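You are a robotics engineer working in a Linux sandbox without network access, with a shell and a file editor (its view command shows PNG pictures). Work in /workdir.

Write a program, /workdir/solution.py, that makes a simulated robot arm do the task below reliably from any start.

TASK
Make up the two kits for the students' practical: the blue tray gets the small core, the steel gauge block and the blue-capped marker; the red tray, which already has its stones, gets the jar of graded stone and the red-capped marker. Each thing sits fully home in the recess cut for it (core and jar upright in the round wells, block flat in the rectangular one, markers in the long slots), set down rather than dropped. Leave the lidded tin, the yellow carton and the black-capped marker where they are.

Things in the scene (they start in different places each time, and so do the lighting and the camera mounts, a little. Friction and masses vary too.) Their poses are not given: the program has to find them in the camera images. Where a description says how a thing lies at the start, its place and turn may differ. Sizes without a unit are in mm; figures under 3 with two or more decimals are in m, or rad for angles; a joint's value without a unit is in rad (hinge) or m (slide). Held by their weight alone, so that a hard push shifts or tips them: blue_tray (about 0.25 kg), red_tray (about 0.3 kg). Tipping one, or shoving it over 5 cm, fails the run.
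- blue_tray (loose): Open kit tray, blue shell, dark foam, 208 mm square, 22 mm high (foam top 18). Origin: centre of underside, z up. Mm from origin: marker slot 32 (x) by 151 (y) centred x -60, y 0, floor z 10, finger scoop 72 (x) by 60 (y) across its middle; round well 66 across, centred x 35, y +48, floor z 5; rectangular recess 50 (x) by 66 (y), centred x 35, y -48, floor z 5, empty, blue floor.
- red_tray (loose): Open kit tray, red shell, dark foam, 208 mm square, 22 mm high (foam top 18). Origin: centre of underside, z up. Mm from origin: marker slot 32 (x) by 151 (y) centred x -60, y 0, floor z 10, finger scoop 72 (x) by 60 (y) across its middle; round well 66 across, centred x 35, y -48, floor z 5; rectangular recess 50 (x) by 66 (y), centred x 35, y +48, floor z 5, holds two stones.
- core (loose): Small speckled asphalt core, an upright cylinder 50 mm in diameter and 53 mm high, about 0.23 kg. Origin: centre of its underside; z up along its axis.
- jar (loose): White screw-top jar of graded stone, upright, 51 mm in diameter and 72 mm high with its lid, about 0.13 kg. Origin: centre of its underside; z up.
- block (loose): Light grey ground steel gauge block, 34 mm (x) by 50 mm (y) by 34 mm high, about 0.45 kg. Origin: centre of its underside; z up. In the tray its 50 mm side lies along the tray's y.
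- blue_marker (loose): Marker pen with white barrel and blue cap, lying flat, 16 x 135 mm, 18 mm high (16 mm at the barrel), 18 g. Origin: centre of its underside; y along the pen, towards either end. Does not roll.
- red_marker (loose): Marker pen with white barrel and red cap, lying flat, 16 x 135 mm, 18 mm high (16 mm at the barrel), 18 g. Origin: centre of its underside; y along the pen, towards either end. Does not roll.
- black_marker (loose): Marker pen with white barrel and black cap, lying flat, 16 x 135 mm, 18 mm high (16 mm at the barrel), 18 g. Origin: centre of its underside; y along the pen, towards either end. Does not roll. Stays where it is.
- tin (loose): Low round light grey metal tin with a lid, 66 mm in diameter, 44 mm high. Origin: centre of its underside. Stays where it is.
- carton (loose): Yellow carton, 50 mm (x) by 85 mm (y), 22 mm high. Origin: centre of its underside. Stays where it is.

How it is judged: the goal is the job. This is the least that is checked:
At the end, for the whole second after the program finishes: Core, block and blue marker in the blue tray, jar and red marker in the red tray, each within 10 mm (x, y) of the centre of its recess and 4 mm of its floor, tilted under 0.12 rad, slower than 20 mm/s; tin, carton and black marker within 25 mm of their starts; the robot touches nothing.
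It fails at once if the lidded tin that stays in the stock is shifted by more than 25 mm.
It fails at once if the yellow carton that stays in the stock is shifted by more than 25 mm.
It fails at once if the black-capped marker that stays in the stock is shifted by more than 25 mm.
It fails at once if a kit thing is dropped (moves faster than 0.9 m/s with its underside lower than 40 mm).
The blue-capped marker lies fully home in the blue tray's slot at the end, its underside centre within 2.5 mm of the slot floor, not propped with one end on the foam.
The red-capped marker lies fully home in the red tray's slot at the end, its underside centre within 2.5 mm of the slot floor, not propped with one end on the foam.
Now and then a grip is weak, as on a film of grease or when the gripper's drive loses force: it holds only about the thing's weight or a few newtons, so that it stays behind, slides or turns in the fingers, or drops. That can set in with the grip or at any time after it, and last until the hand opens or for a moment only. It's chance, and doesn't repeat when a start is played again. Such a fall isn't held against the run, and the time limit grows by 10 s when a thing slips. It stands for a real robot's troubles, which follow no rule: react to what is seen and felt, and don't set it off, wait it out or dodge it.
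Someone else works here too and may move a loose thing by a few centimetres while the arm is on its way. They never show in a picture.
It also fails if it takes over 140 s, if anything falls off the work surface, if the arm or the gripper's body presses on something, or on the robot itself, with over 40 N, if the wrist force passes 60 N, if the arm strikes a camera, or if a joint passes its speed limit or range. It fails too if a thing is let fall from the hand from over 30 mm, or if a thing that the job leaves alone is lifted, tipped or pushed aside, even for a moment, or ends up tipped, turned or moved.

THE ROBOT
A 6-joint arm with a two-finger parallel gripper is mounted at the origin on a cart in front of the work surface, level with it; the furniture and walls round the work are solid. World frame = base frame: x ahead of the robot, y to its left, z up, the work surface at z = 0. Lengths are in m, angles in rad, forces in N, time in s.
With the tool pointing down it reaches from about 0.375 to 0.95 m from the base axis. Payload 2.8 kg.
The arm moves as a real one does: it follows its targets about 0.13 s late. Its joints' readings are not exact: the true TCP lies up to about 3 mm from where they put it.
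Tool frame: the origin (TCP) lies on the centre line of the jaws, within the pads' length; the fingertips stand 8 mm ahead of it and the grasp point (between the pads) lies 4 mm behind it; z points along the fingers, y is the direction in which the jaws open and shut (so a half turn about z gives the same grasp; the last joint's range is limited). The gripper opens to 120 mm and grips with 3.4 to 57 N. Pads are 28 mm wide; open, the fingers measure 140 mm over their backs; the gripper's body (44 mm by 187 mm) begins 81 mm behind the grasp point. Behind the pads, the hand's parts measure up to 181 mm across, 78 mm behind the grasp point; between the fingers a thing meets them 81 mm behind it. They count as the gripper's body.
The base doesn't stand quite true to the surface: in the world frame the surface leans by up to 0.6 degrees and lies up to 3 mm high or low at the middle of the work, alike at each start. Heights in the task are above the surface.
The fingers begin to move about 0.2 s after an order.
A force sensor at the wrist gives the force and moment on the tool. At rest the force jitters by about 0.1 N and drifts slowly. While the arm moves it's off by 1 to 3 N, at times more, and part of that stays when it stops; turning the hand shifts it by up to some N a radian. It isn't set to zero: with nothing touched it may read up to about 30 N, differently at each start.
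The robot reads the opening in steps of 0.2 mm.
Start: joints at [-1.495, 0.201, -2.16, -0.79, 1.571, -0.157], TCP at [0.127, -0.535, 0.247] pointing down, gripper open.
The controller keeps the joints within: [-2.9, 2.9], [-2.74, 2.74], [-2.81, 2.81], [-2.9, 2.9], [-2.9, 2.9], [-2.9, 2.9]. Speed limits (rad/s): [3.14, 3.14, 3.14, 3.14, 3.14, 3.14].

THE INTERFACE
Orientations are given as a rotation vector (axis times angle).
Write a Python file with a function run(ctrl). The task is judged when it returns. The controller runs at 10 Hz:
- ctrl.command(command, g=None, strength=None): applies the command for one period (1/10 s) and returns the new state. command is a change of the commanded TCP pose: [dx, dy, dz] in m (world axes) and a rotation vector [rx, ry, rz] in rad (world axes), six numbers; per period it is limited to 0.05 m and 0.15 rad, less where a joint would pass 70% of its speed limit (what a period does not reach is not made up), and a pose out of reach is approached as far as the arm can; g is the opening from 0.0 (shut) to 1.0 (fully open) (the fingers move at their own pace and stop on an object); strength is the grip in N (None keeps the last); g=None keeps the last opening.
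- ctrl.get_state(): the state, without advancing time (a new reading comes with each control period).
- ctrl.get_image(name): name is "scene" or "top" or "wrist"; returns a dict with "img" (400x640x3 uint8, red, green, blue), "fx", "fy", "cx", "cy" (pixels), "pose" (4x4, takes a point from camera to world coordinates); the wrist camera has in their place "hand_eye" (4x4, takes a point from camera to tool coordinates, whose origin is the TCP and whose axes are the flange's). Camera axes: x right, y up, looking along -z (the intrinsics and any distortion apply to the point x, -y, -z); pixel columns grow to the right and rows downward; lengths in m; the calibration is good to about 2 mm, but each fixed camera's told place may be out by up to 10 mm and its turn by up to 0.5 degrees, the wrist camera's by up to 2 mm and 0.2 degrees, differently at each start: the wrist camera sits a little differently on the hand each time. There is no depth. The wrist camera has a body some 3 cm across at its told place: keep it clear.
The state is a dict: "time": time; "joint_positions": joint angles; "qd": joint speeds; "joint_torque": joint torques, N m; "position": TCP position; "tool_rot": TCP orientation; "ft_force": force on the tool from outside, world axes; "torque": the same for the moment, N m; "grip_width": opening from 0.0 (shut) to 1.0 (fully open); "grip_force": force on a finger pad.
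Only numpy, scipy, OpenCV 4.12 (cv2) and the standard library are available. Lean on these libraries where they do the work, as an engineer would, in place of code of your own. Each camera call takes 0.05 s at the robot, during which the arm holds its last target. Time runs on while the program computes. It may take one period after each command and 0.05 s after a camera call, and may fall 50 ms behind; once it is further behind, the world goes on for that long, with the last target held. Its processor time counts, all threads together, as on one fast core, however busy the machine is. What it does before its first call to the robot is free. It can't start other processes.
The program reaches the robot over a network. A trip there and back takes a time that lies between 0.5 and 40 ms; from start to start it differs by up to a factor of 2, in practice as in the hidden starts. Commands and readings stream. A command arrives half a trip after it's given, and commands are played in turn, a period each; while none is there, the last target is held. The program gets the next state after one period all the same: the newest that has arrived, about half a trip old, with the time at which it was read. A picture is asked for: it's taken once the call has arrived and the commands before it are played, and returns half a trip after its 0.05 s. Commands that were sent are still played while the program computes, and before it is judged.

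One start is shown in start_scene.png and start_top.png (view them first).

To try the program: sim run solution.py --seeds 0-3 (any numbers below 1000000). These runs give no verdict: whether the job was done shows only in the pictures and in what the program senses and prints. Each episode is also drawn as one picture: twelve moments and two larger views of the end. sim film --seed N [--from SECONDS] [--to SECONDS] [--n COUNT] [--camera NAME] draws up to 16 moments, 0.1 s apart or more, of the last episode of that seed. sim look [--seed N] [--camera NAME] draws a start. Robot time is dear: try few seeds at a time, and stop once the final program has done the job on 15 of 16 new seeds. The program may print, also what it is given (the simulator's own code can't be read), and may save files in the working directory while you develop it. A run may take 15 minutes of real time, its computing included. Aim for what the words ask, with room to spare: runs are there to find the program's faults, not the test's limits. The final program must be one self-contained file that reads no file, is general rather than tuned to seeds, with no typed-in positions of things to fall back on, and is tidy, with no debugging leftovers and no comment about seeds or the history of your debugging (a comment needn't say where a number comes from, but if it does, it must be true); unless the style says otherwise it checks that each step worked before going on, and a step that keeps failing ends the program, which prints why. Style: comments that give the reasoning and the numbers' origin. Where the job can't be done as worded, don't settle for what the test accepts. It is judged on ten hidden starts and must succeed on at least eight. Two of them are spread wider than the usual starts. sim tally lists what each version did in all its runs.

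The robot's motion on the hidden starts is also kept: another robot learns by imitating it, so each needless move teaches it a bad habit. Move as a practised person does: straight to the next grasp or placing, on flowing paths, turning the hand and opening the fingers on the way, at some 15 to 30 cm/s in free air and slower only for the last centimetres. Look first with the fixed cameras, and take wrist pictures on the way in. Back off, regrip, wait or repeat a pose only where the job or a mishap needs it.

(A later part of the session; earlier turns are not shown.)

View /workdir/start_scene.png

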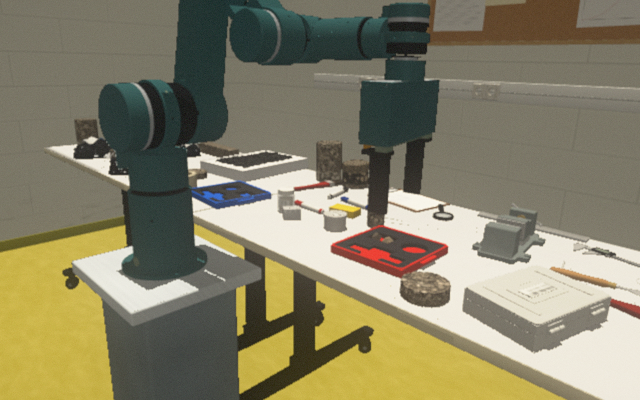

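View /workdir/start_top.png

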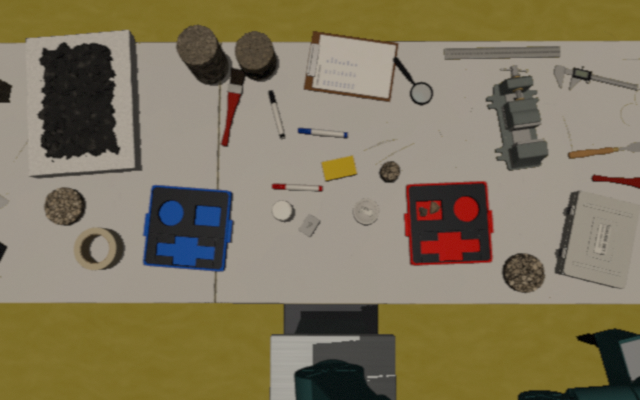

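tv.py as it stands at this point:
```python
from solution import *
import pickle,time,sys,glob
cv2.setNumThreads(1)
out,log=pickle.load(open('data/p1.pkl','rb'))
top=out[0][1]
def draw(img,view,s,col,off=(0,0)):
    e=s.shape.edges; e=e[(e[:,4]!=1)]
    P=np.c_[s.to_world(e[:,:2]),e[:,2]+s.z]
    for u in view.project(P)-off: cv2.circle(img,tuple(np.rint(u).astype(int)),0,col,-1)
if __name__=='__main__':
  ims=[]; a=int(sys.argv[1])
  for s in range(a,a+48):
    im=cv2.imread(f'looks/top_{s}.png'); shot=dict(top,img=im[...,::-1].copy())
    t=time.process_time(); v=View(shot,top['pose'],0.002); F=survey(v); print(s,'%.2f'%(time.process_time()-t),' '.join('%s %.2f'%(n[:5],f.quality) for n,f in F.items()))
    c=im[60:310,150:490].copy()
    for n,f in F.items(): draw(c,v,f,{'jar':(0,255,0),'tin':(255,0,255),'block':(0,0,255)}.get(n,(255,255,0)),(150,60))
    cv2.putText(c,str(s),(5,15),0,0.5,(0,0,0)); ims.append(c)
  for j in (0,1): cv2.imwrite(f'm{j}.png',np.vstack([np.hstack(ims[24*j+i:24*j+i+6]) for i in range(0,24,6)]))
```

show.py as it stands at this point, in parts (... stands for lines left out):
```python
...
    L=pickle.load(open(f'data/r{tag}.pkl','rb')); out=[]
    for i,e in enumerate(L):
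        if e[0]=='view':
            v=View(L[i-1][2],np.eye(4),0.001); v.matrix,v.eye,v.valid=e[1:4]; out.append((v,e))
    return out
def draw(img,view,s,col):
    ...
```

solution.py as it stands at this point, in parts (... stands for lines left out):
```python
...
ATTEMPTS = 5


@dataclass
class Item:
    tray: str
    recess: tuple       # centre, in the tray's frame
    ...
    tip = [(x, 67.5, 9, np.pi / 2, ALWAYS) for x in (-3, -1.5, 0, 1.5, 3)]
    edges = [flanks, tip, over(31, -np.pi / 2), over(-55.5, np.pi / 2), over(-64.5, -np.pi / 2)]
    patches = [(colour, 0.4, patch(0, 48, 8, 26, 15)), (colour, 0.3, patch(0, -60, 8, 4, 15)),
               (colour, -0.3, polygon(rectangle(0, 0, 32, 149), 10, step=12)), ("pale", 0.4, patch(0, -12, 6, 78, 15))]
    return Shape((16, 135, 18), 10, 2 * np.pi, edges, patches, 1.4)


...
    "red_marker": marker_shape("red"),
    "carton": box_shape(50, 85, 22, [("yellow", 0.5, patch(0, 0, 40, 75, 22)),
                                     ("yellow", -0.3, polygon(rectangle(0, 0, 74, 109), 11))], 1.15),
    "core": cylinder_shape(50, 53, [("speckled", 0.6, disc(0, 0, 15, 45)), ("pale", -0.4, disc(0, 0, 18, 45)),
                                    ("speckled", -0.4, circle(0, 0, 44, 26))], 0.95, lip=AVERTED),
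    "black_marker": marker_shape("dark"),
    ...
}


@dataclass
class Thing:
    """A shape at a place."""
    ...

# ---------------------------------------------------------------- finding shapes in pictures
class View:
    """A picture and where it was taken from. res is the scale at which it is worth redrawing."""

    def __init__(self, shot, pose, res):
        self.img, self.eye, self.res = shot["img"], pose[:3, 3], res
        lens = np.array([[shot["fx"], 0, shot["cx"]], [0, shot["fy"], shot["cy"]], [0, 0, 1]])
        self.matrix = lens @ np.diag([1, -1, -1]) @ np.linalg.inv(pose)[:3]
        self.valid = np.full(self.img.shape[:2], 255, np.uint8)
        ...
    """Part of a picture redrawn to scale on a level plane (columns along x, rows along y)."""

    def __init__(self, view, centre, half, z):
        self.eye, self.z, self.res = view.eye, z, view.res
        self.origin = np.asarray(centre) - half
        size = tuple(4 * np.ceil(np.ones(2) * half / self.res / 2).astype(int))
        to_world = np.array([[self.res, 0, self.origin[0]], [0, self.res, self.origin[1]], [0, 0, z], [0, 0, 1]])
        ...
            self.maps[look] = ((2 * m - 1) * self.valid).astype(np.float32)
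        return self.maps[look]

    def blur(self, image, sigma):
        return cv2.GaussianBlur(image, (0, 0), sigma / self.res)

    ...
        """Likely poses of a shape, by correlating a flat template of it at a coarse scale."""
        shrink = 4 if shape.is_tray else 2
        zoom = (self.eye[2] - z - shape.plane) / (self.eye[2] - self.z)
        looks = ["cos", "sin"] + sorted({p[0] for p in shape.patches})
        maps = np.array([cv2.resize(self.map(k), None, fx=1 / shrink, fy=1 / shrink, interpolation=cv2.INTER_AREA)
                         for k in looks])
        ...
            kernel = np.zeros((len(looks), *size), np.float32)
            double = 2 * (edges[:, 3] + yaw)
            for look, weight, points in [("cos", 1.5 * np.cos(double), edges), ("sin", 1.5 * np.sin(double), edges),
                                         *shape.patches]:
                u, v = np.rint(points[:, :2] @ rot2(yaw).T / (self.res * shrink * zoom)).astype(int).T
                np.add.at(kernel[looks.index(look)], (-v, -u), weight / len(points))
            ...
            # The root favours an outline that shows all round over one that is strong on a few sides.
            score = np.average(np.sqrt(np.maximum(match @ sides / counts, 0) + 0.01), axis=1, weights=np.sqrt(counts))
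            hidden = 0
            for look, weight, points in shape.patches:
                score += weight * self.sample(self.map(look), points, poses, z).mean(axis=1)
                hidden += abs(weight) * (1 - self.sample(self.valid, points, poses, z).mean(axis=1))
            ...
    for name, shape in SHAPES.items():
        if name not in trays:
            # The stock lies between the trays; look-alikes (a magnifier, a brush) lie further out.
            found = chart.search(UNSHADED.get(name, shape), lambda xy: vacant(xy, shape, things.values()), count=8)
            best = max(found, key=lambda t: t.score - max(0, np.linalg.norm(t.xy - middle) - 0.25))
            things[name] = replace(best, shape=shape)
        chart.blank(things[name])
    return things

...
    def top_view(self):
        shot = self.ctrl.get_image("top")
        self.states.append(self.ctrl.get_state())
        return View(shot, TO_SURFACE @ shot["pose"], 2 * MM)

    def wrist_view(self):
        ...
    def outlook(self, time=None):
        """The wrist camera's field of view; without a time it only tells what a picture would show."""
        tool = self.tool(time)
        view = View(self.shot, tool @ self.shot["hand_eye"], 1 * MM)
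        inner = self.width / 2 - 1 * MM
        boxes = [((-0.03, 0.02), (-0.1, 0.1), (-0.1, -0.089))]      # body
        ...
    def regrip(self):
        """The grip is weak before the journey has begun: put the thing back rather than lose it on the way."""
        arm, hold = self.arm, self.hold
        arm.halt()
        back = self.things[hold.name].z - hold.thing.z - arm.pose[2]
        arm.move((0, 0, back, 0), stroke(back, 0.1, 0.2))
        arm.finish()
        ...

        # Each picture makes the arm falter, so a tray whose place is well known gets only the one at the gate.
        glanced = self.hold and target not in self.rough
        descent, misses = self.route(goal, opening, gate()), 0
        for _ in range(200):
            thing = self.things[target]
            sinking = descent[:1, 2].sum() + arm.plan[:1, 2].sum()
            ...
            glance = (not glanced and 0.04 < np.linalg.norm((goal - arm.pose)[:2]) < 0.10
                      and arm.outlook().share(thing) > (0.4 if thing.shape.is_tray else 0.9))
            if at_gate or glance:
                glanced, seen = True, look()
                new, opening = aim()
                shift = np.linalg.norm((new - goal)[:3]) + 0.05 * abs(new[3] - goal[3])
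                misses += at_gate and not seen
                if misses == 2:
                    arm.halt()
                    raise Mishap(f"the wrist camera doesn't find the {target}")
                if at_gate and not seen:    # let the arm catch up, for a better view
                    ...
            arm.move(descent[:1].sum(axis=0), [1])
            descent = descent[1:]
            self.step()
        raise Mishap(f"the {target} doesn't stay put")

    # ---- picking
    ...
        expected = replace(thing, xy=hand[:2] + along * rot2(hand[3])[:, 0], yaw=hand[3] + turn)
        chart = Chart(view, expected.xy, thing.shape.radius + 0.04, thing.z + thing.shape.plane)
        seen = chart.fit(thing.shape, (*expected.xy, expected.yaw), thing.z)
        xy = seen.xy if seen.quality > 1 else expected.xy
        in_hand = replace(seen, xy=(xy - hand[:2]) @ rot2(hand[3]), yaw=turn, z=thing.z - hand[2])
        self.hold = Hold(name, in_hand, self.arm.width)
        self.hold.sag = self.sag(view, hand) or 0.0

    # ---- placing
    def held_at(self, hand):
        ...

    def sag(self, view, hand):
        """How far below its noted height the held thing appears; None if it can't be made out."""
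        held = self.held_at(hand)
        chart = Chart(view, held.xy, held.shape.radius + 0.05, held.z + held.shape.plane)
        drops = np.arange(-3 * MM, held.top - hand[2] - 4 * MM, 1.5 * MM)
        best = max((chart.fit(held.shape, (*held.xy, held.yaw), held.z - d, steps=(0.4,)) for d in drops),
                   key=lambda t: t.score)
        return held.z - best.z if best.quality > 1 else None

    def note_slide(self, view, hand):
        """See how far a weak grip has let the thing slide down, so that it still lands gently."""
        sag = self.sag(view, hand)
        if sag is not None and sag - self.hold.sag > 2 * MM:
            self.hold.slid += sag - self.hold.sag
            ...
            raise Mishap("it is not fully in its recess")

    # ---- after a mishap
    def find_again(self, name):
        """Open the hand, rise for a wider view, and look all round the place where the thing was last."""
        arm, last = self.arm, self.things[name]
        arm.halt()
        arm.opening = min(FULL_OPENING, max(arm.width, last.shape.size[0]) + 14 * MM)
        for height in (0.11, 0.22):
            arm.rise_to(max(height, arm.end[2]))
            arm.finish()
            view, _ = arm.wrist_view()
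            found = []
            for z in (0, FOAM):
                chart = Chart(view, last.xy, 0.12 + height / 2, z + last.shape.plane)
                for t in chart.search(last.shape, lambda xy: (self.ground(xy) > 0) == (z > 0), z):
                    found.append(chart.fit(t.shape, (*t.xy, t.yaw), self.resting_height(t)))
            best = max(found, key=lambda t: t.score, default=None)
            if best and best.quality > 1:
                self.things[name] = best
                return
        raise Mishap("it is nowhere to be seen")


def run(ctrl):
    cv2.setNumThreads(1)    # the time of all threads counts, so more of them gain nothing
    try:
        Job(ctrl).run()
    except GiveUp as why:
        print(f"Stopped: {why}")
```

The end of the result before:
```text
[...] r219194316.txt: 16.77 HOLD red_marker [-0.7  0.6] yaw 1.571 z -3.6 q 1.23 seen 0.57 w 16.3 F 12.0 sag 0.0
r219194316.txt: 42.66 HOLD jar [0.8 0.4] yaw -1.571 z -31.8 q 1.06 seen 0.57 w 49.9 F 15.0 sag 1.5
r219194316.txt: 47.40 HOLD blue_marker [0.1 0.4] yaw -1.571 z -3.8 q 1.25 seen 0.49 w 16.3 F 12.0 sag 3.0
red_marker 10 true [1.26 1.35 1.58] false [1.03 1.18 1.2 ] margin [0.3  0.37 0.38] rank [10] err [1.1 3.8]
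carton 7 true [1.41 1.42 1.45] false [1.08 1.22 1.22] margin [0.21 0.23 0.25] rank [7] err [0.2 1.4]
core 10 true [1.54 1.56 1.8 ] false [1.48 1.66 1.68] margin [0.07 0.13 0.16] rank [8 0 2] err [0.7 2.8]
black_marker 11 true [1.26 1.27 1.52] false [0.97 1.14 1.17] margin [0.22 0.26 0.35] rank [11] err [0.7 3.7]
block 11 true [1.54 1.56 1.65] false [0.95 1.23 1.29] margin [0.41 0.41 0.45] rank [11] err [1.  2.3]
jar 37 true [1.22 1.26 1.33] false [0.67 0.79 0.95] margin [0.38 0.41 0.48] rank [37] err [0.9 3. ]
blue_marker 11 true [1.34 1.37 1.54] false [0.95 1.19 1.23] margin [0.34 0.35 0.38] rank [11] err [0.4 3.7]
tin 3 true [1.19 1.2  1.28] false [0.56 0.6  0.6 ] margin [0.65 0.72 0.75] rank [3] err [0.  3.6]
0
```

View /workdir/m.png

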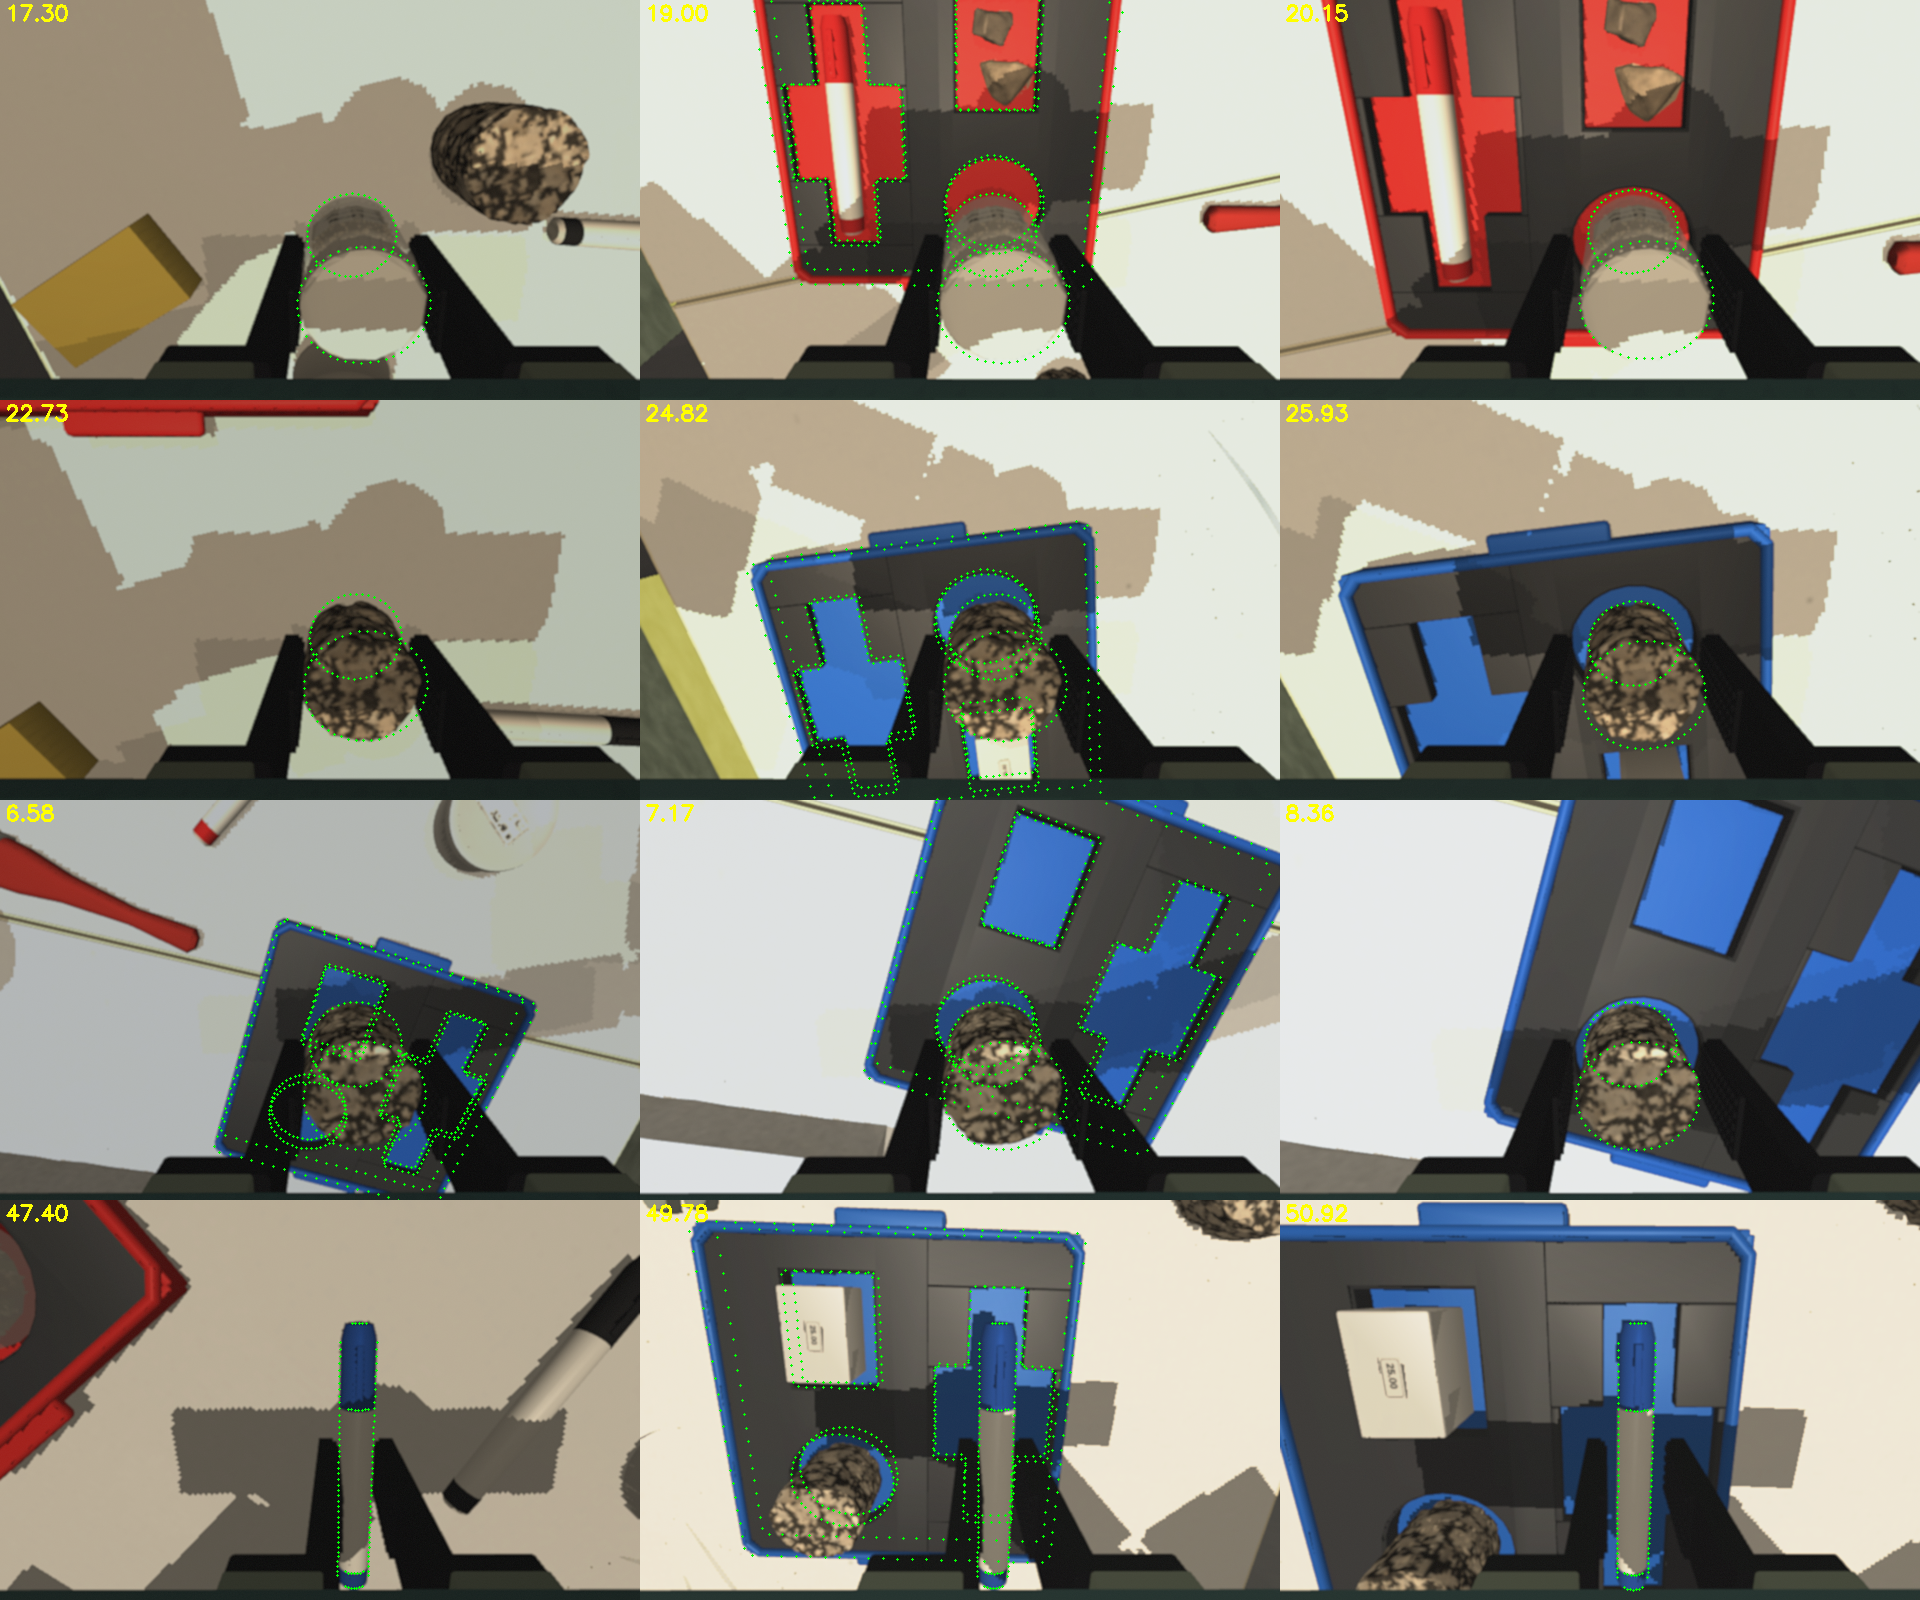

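```bash
cd /workdir; python3 - <<'E'
s=open('solution.py').read()
def rep(a,b):
    global s
    assert a in s,a
    s=s.replace(a,b)
def between(a,b,new):
    global s
    i=s.index(a); j=s.index(b,i); s=s[:i]+new+s[j:]
between('    "core": cylinder_shape','@dataclass\nclass Thing','''    # The core's rim is chipped, so it looks 1 mm smaller than it is.
    "core": cylinder_shape(49, 52, [("speckled", 0.4, disc(0, 0, 15, 45)), ("pale", -0.4, disc(0, 0, 18, 45)),
                                    ("speckled", -0.2, circle(0, 0, 44, 26))], 0.85, lip=AVERTED),
    "black_marker": marker_shape("dark"),
    "block": box_shape(34, 50, 34, [("white", 0.2, patch(0, 0, 26, 42, 34)),
                                    ("spot", 0.15, patch(0, 0, 3, 6, 34, 3))], 0.66),
    # The pale ring tells the jar from the black-rimmed magnifier.
    "jar": cylinder_shape(51, 72, [("plain", 0.15, disc(0, 0, 17, 72)), ("white", 0.25, disc(0, 0, 20, 72)),
                                   ("pale", 0.1, circle(0, 0, 28, 72))], 0.62),
    "tin": cylinder_shape(66, 44, [("pale", 0.3, disc(0, 0, 27, 44)), ("plain", -0.2, disc(0, 0, 11, 44))], 0.6),
}
# Looks that go by brightness. They help the top camera, but the wrist camera looks into the hand's shadow.
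NEED_LIGHT = ("pale", "white")


''')
rep("UNSHADED.get(name, shape)","shape"); 
rep('''            best = max(found, key=lambda t: t.score - max(0, np.linalg.norm(t.xy - middle) - 0.25))
            things[name] = replace(best, shape=shape)
''','''            things[name] = max(found, key=lambda t: t.score - max(0, np.linalg.norm(t.xy - middle) - 0.25))
''')
rep('''("pale", 0.4, patch(0, -12, 6, 78, 15))]''','''
               (colour, -0.2, patch(0, -12, 6, 78, 15)), ("pale", 0.25, patch(0, -12, 6, 78, 15))]''')
rep("step=12)), \n","step=12)),\n")
rep("edges, patches, 1.4)","edges, patches, 1.25)")
rep('''    """A picture and where it was taken from. res is the scale at which it is worth redrawing."""

    def __init__(self, shot, pose, res):
        self.img, self.eye, self.res = shot["img"], pose[:3, 3], res
''','''    """A picture and where it was taken from."""

    def __init__(self, shot, pose):
        self.img, self.eye, self.close_up = shot["img"], pose[:3, 3], "hand_eye" in shot
''')
rep("        self.eye, self.z, self.res = view.eye, z, view.res\n","        self.eye, self.z, self.close_up = view.eye, z, view.close_up\n        self.res = 1 * MM if view.close_up else 2 * MM      # about the size of the picture's own pixels\n")
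rep('shot["pose"], 2 * MM)','shot["pose"])'); rep('self.shot["hand_eye"], 1 * MM)','self.shot["hand_eye"])')
rep("    def blur(self",'''    def patches(self, shape):
        return [p for p in shape.patches if not (self.close_up and p[0] in NEED_LIGHT)]

    def blur(self''')
rep("for p in shape.patches})","for p in self.patches(shape)})"); rep("*shape.patches]","*self.patches(shape)]"); rep("points in shape.patches:","points in self.patches(shape):")
rep("        sag = self.sag(view, hand)\n","        sag = self.sag(view, hand)\n")
rep('''        held = self.held_at(hand)
        chart = Chart(view, held.xy, held.shape.radius + 0.05''','''        held = self.held_at(hand)
        if held.top - hand[2] < 16 * MM:    # a marker falls out before it has slid far enough to matter
            return None
        chart = Chart(view, held.xy, held.shape.radius + 0.05''')
rep('''        xy = seen.xy if seen.quality > 1 else expected.xy
''','''        # The fingers hide the flanks of a round thing, so this picture counts no more than the one before.
        xy = expected.xy + (seen.xy - expected.xy) * (seen.quality > 1) * (1 if thing.shape.period else 0.5)
''')
rep("        descent, misses = self.route(goal, opening, gate()), 0\n        for _ in range(200):","        descent, misses, looks = self.route(goal, opening, gate()), 0, 0\n        while looks < 6:")
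rep("                glanced, seen = True, look()\n","                glanced, seen, looks = True, look(), looks + 1\n")
rep('''        raise Mishap(f"the {target} doesn't stay put")''','''        arm.halt()
        raise Mishap(f"the {target} doesn't stay put")''')
between("    def find_again(","def run(ctrl)",'''    def find_again(self, name):
        """Look for a thing all round the place where it was last, from higher up, and then over the stock."""
        arm, last = self.arm, self.things[name]
        arm.halt()
        middle = np.mean([self.things[tray].xy for tray in WELL_Y], axis=0) + (0.05, 0)
        for xy, height in ((arm.pose[:2], 0.10), (arm.pose[:2], 0.20), (middle, 0.27)):
            arm.rise_to(max(height, arm.end[2]))
            across = np.r_[xy - arm.end[:2], 0, 0]
            arm.move(across, stroke(np.linalg.norm(across), TRAVEL_SPEED))
            while len(arm.plan):
                self.open_to(last.shape.size[0] + 40 * MM)
                arm.step()
            arm.step()
            view, _ = arm.wrist_view()
            for other, thing in list(self.things.items()):      # a falling thing may have struck them
                if other != name and thing.z == 0 and view.share(thing) > 0.5:
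                    self.locate(view, other, 0.04)
            found = self.search_all(view, name, xy, 0.06 + 0.6 * height)
            if found:
                self.things[name] = found
                self.rough.pop(name, None)
                return
        raise GiveUp(f"the {name} is not to be seen standing anywhere; it may have fallen over")

    def search_all(self, view, name, centre, reach):
        """The best sighting of a thing at any yaw, on the table, on a tray or in a recess."""
        shape = SHAPES[name]
        rivals = [t for n, t in self.things.items() if n != name and n not in self.rough and not t.shape.is_tray]
        found = []
        for z in (0, 12 * MM):
            chart = Chart(view, centre, reach + shape.radius, z + shape.plane)
            for t in chart.search(shape, lambda xy: ((self.ground(xy) > 0) == (z > 0)) & vacant(xy, shape, rivals), z):
                # Its height depends on what it lies on, and its apparent place on its height.
                for _ in range(2):
                    height = self.resting_height(t)
                    xy = t.xy + (view.eye[:2] - t.xy) * (height - t.z) / (view.eye[2] - t.z - shape.plane)
                    t = chart.fit(shape, (*xy, t.yaw), height)
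                found.append(t)
        return max((t for t in found if t.quality > 1 and t.seen > 0.7), key=lambda t: t.score, default=None)


''')
open('solution.py','w').write(s)
E
sed -i 's/View(shot,top\[.pose.\],0.002)/View(shot,top["pose"])/' tv.py; sed -i 's/np.eye(4),0.001)/np.eye(4))/' show.py
python3 bench.py; for s in $(seq 49 96); do f=$(sim look --seed $s --camera top | awk '{print $2}'); mv $f looks/top_$s.png; done; python3 tv.py 1 >/dev/null; mv m0.png a0.png; mv m1.png a1.png; python3 tv.py 49 | head -2
```

View /workdir/a0.png

View /workdir/a1.png

View /workdir/m0.png

View /workdir/m1.png

```text
red_marker 10 true [1.53 1.56 1.61] false [1.1  1.24 1.26] margin [0.37 0.39 0.39] rank [10] err [1.1 3.8]
carton 7 true [1.41 1.42 1.45] false [1.08 1.22 1.22] margin [0.21 0.23 0.25] rank [7] err [0.2 1.4]
core 10 true [1.33 1.34 1.46] false [0.98 1.14 1.18] margin [0.23 0.25 0.4 ] rank [10] err [0.9 1.9]
black_marker 11 true [1.21 1.23 1.54] false [0.93 1.08 1.12] margin [0.21 0.28 0.38] rank [11] err [0.7 3.7]
block 11 true [1.4  1.42 1.5 ] false [0.86 1.12 1.17] margin [0.37 0.38 0.41] rank [11] err [1.  2.3]
jar 37 true [1.26 1.3  1.37] false [0.7  0.85 0.99] margin [0.37 0.41 0.47] rank [37] err [0.9 3. ]
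blue_marker 11 true [1.56 1.58 1.6 ] false [1.02 1.21 1.22] margin [0.41 0.43 0.47] rank [11] err [0.4 3.7]
tin 3 true [1.19 1.2  1.28] false [0.56 0.6  0.6 ] margin [0.65 0.72 0.75] rank [3] err [0.  3.6]
0
49 0.78 blue_ 2.06 red_t 2.04 blue_ 1.73 red_m 1.73 carto 1.44 core 1.21 black 1.71 block 1.43 jar 2.04 tin 1.95
50 0.76 blue_ 1.99 red_t 1.97 blue_ 1.73 red_m 1.71 carto 1.37 core 1.54 black 1.70 block 1.50 jar 2.01 tin 2.00
```

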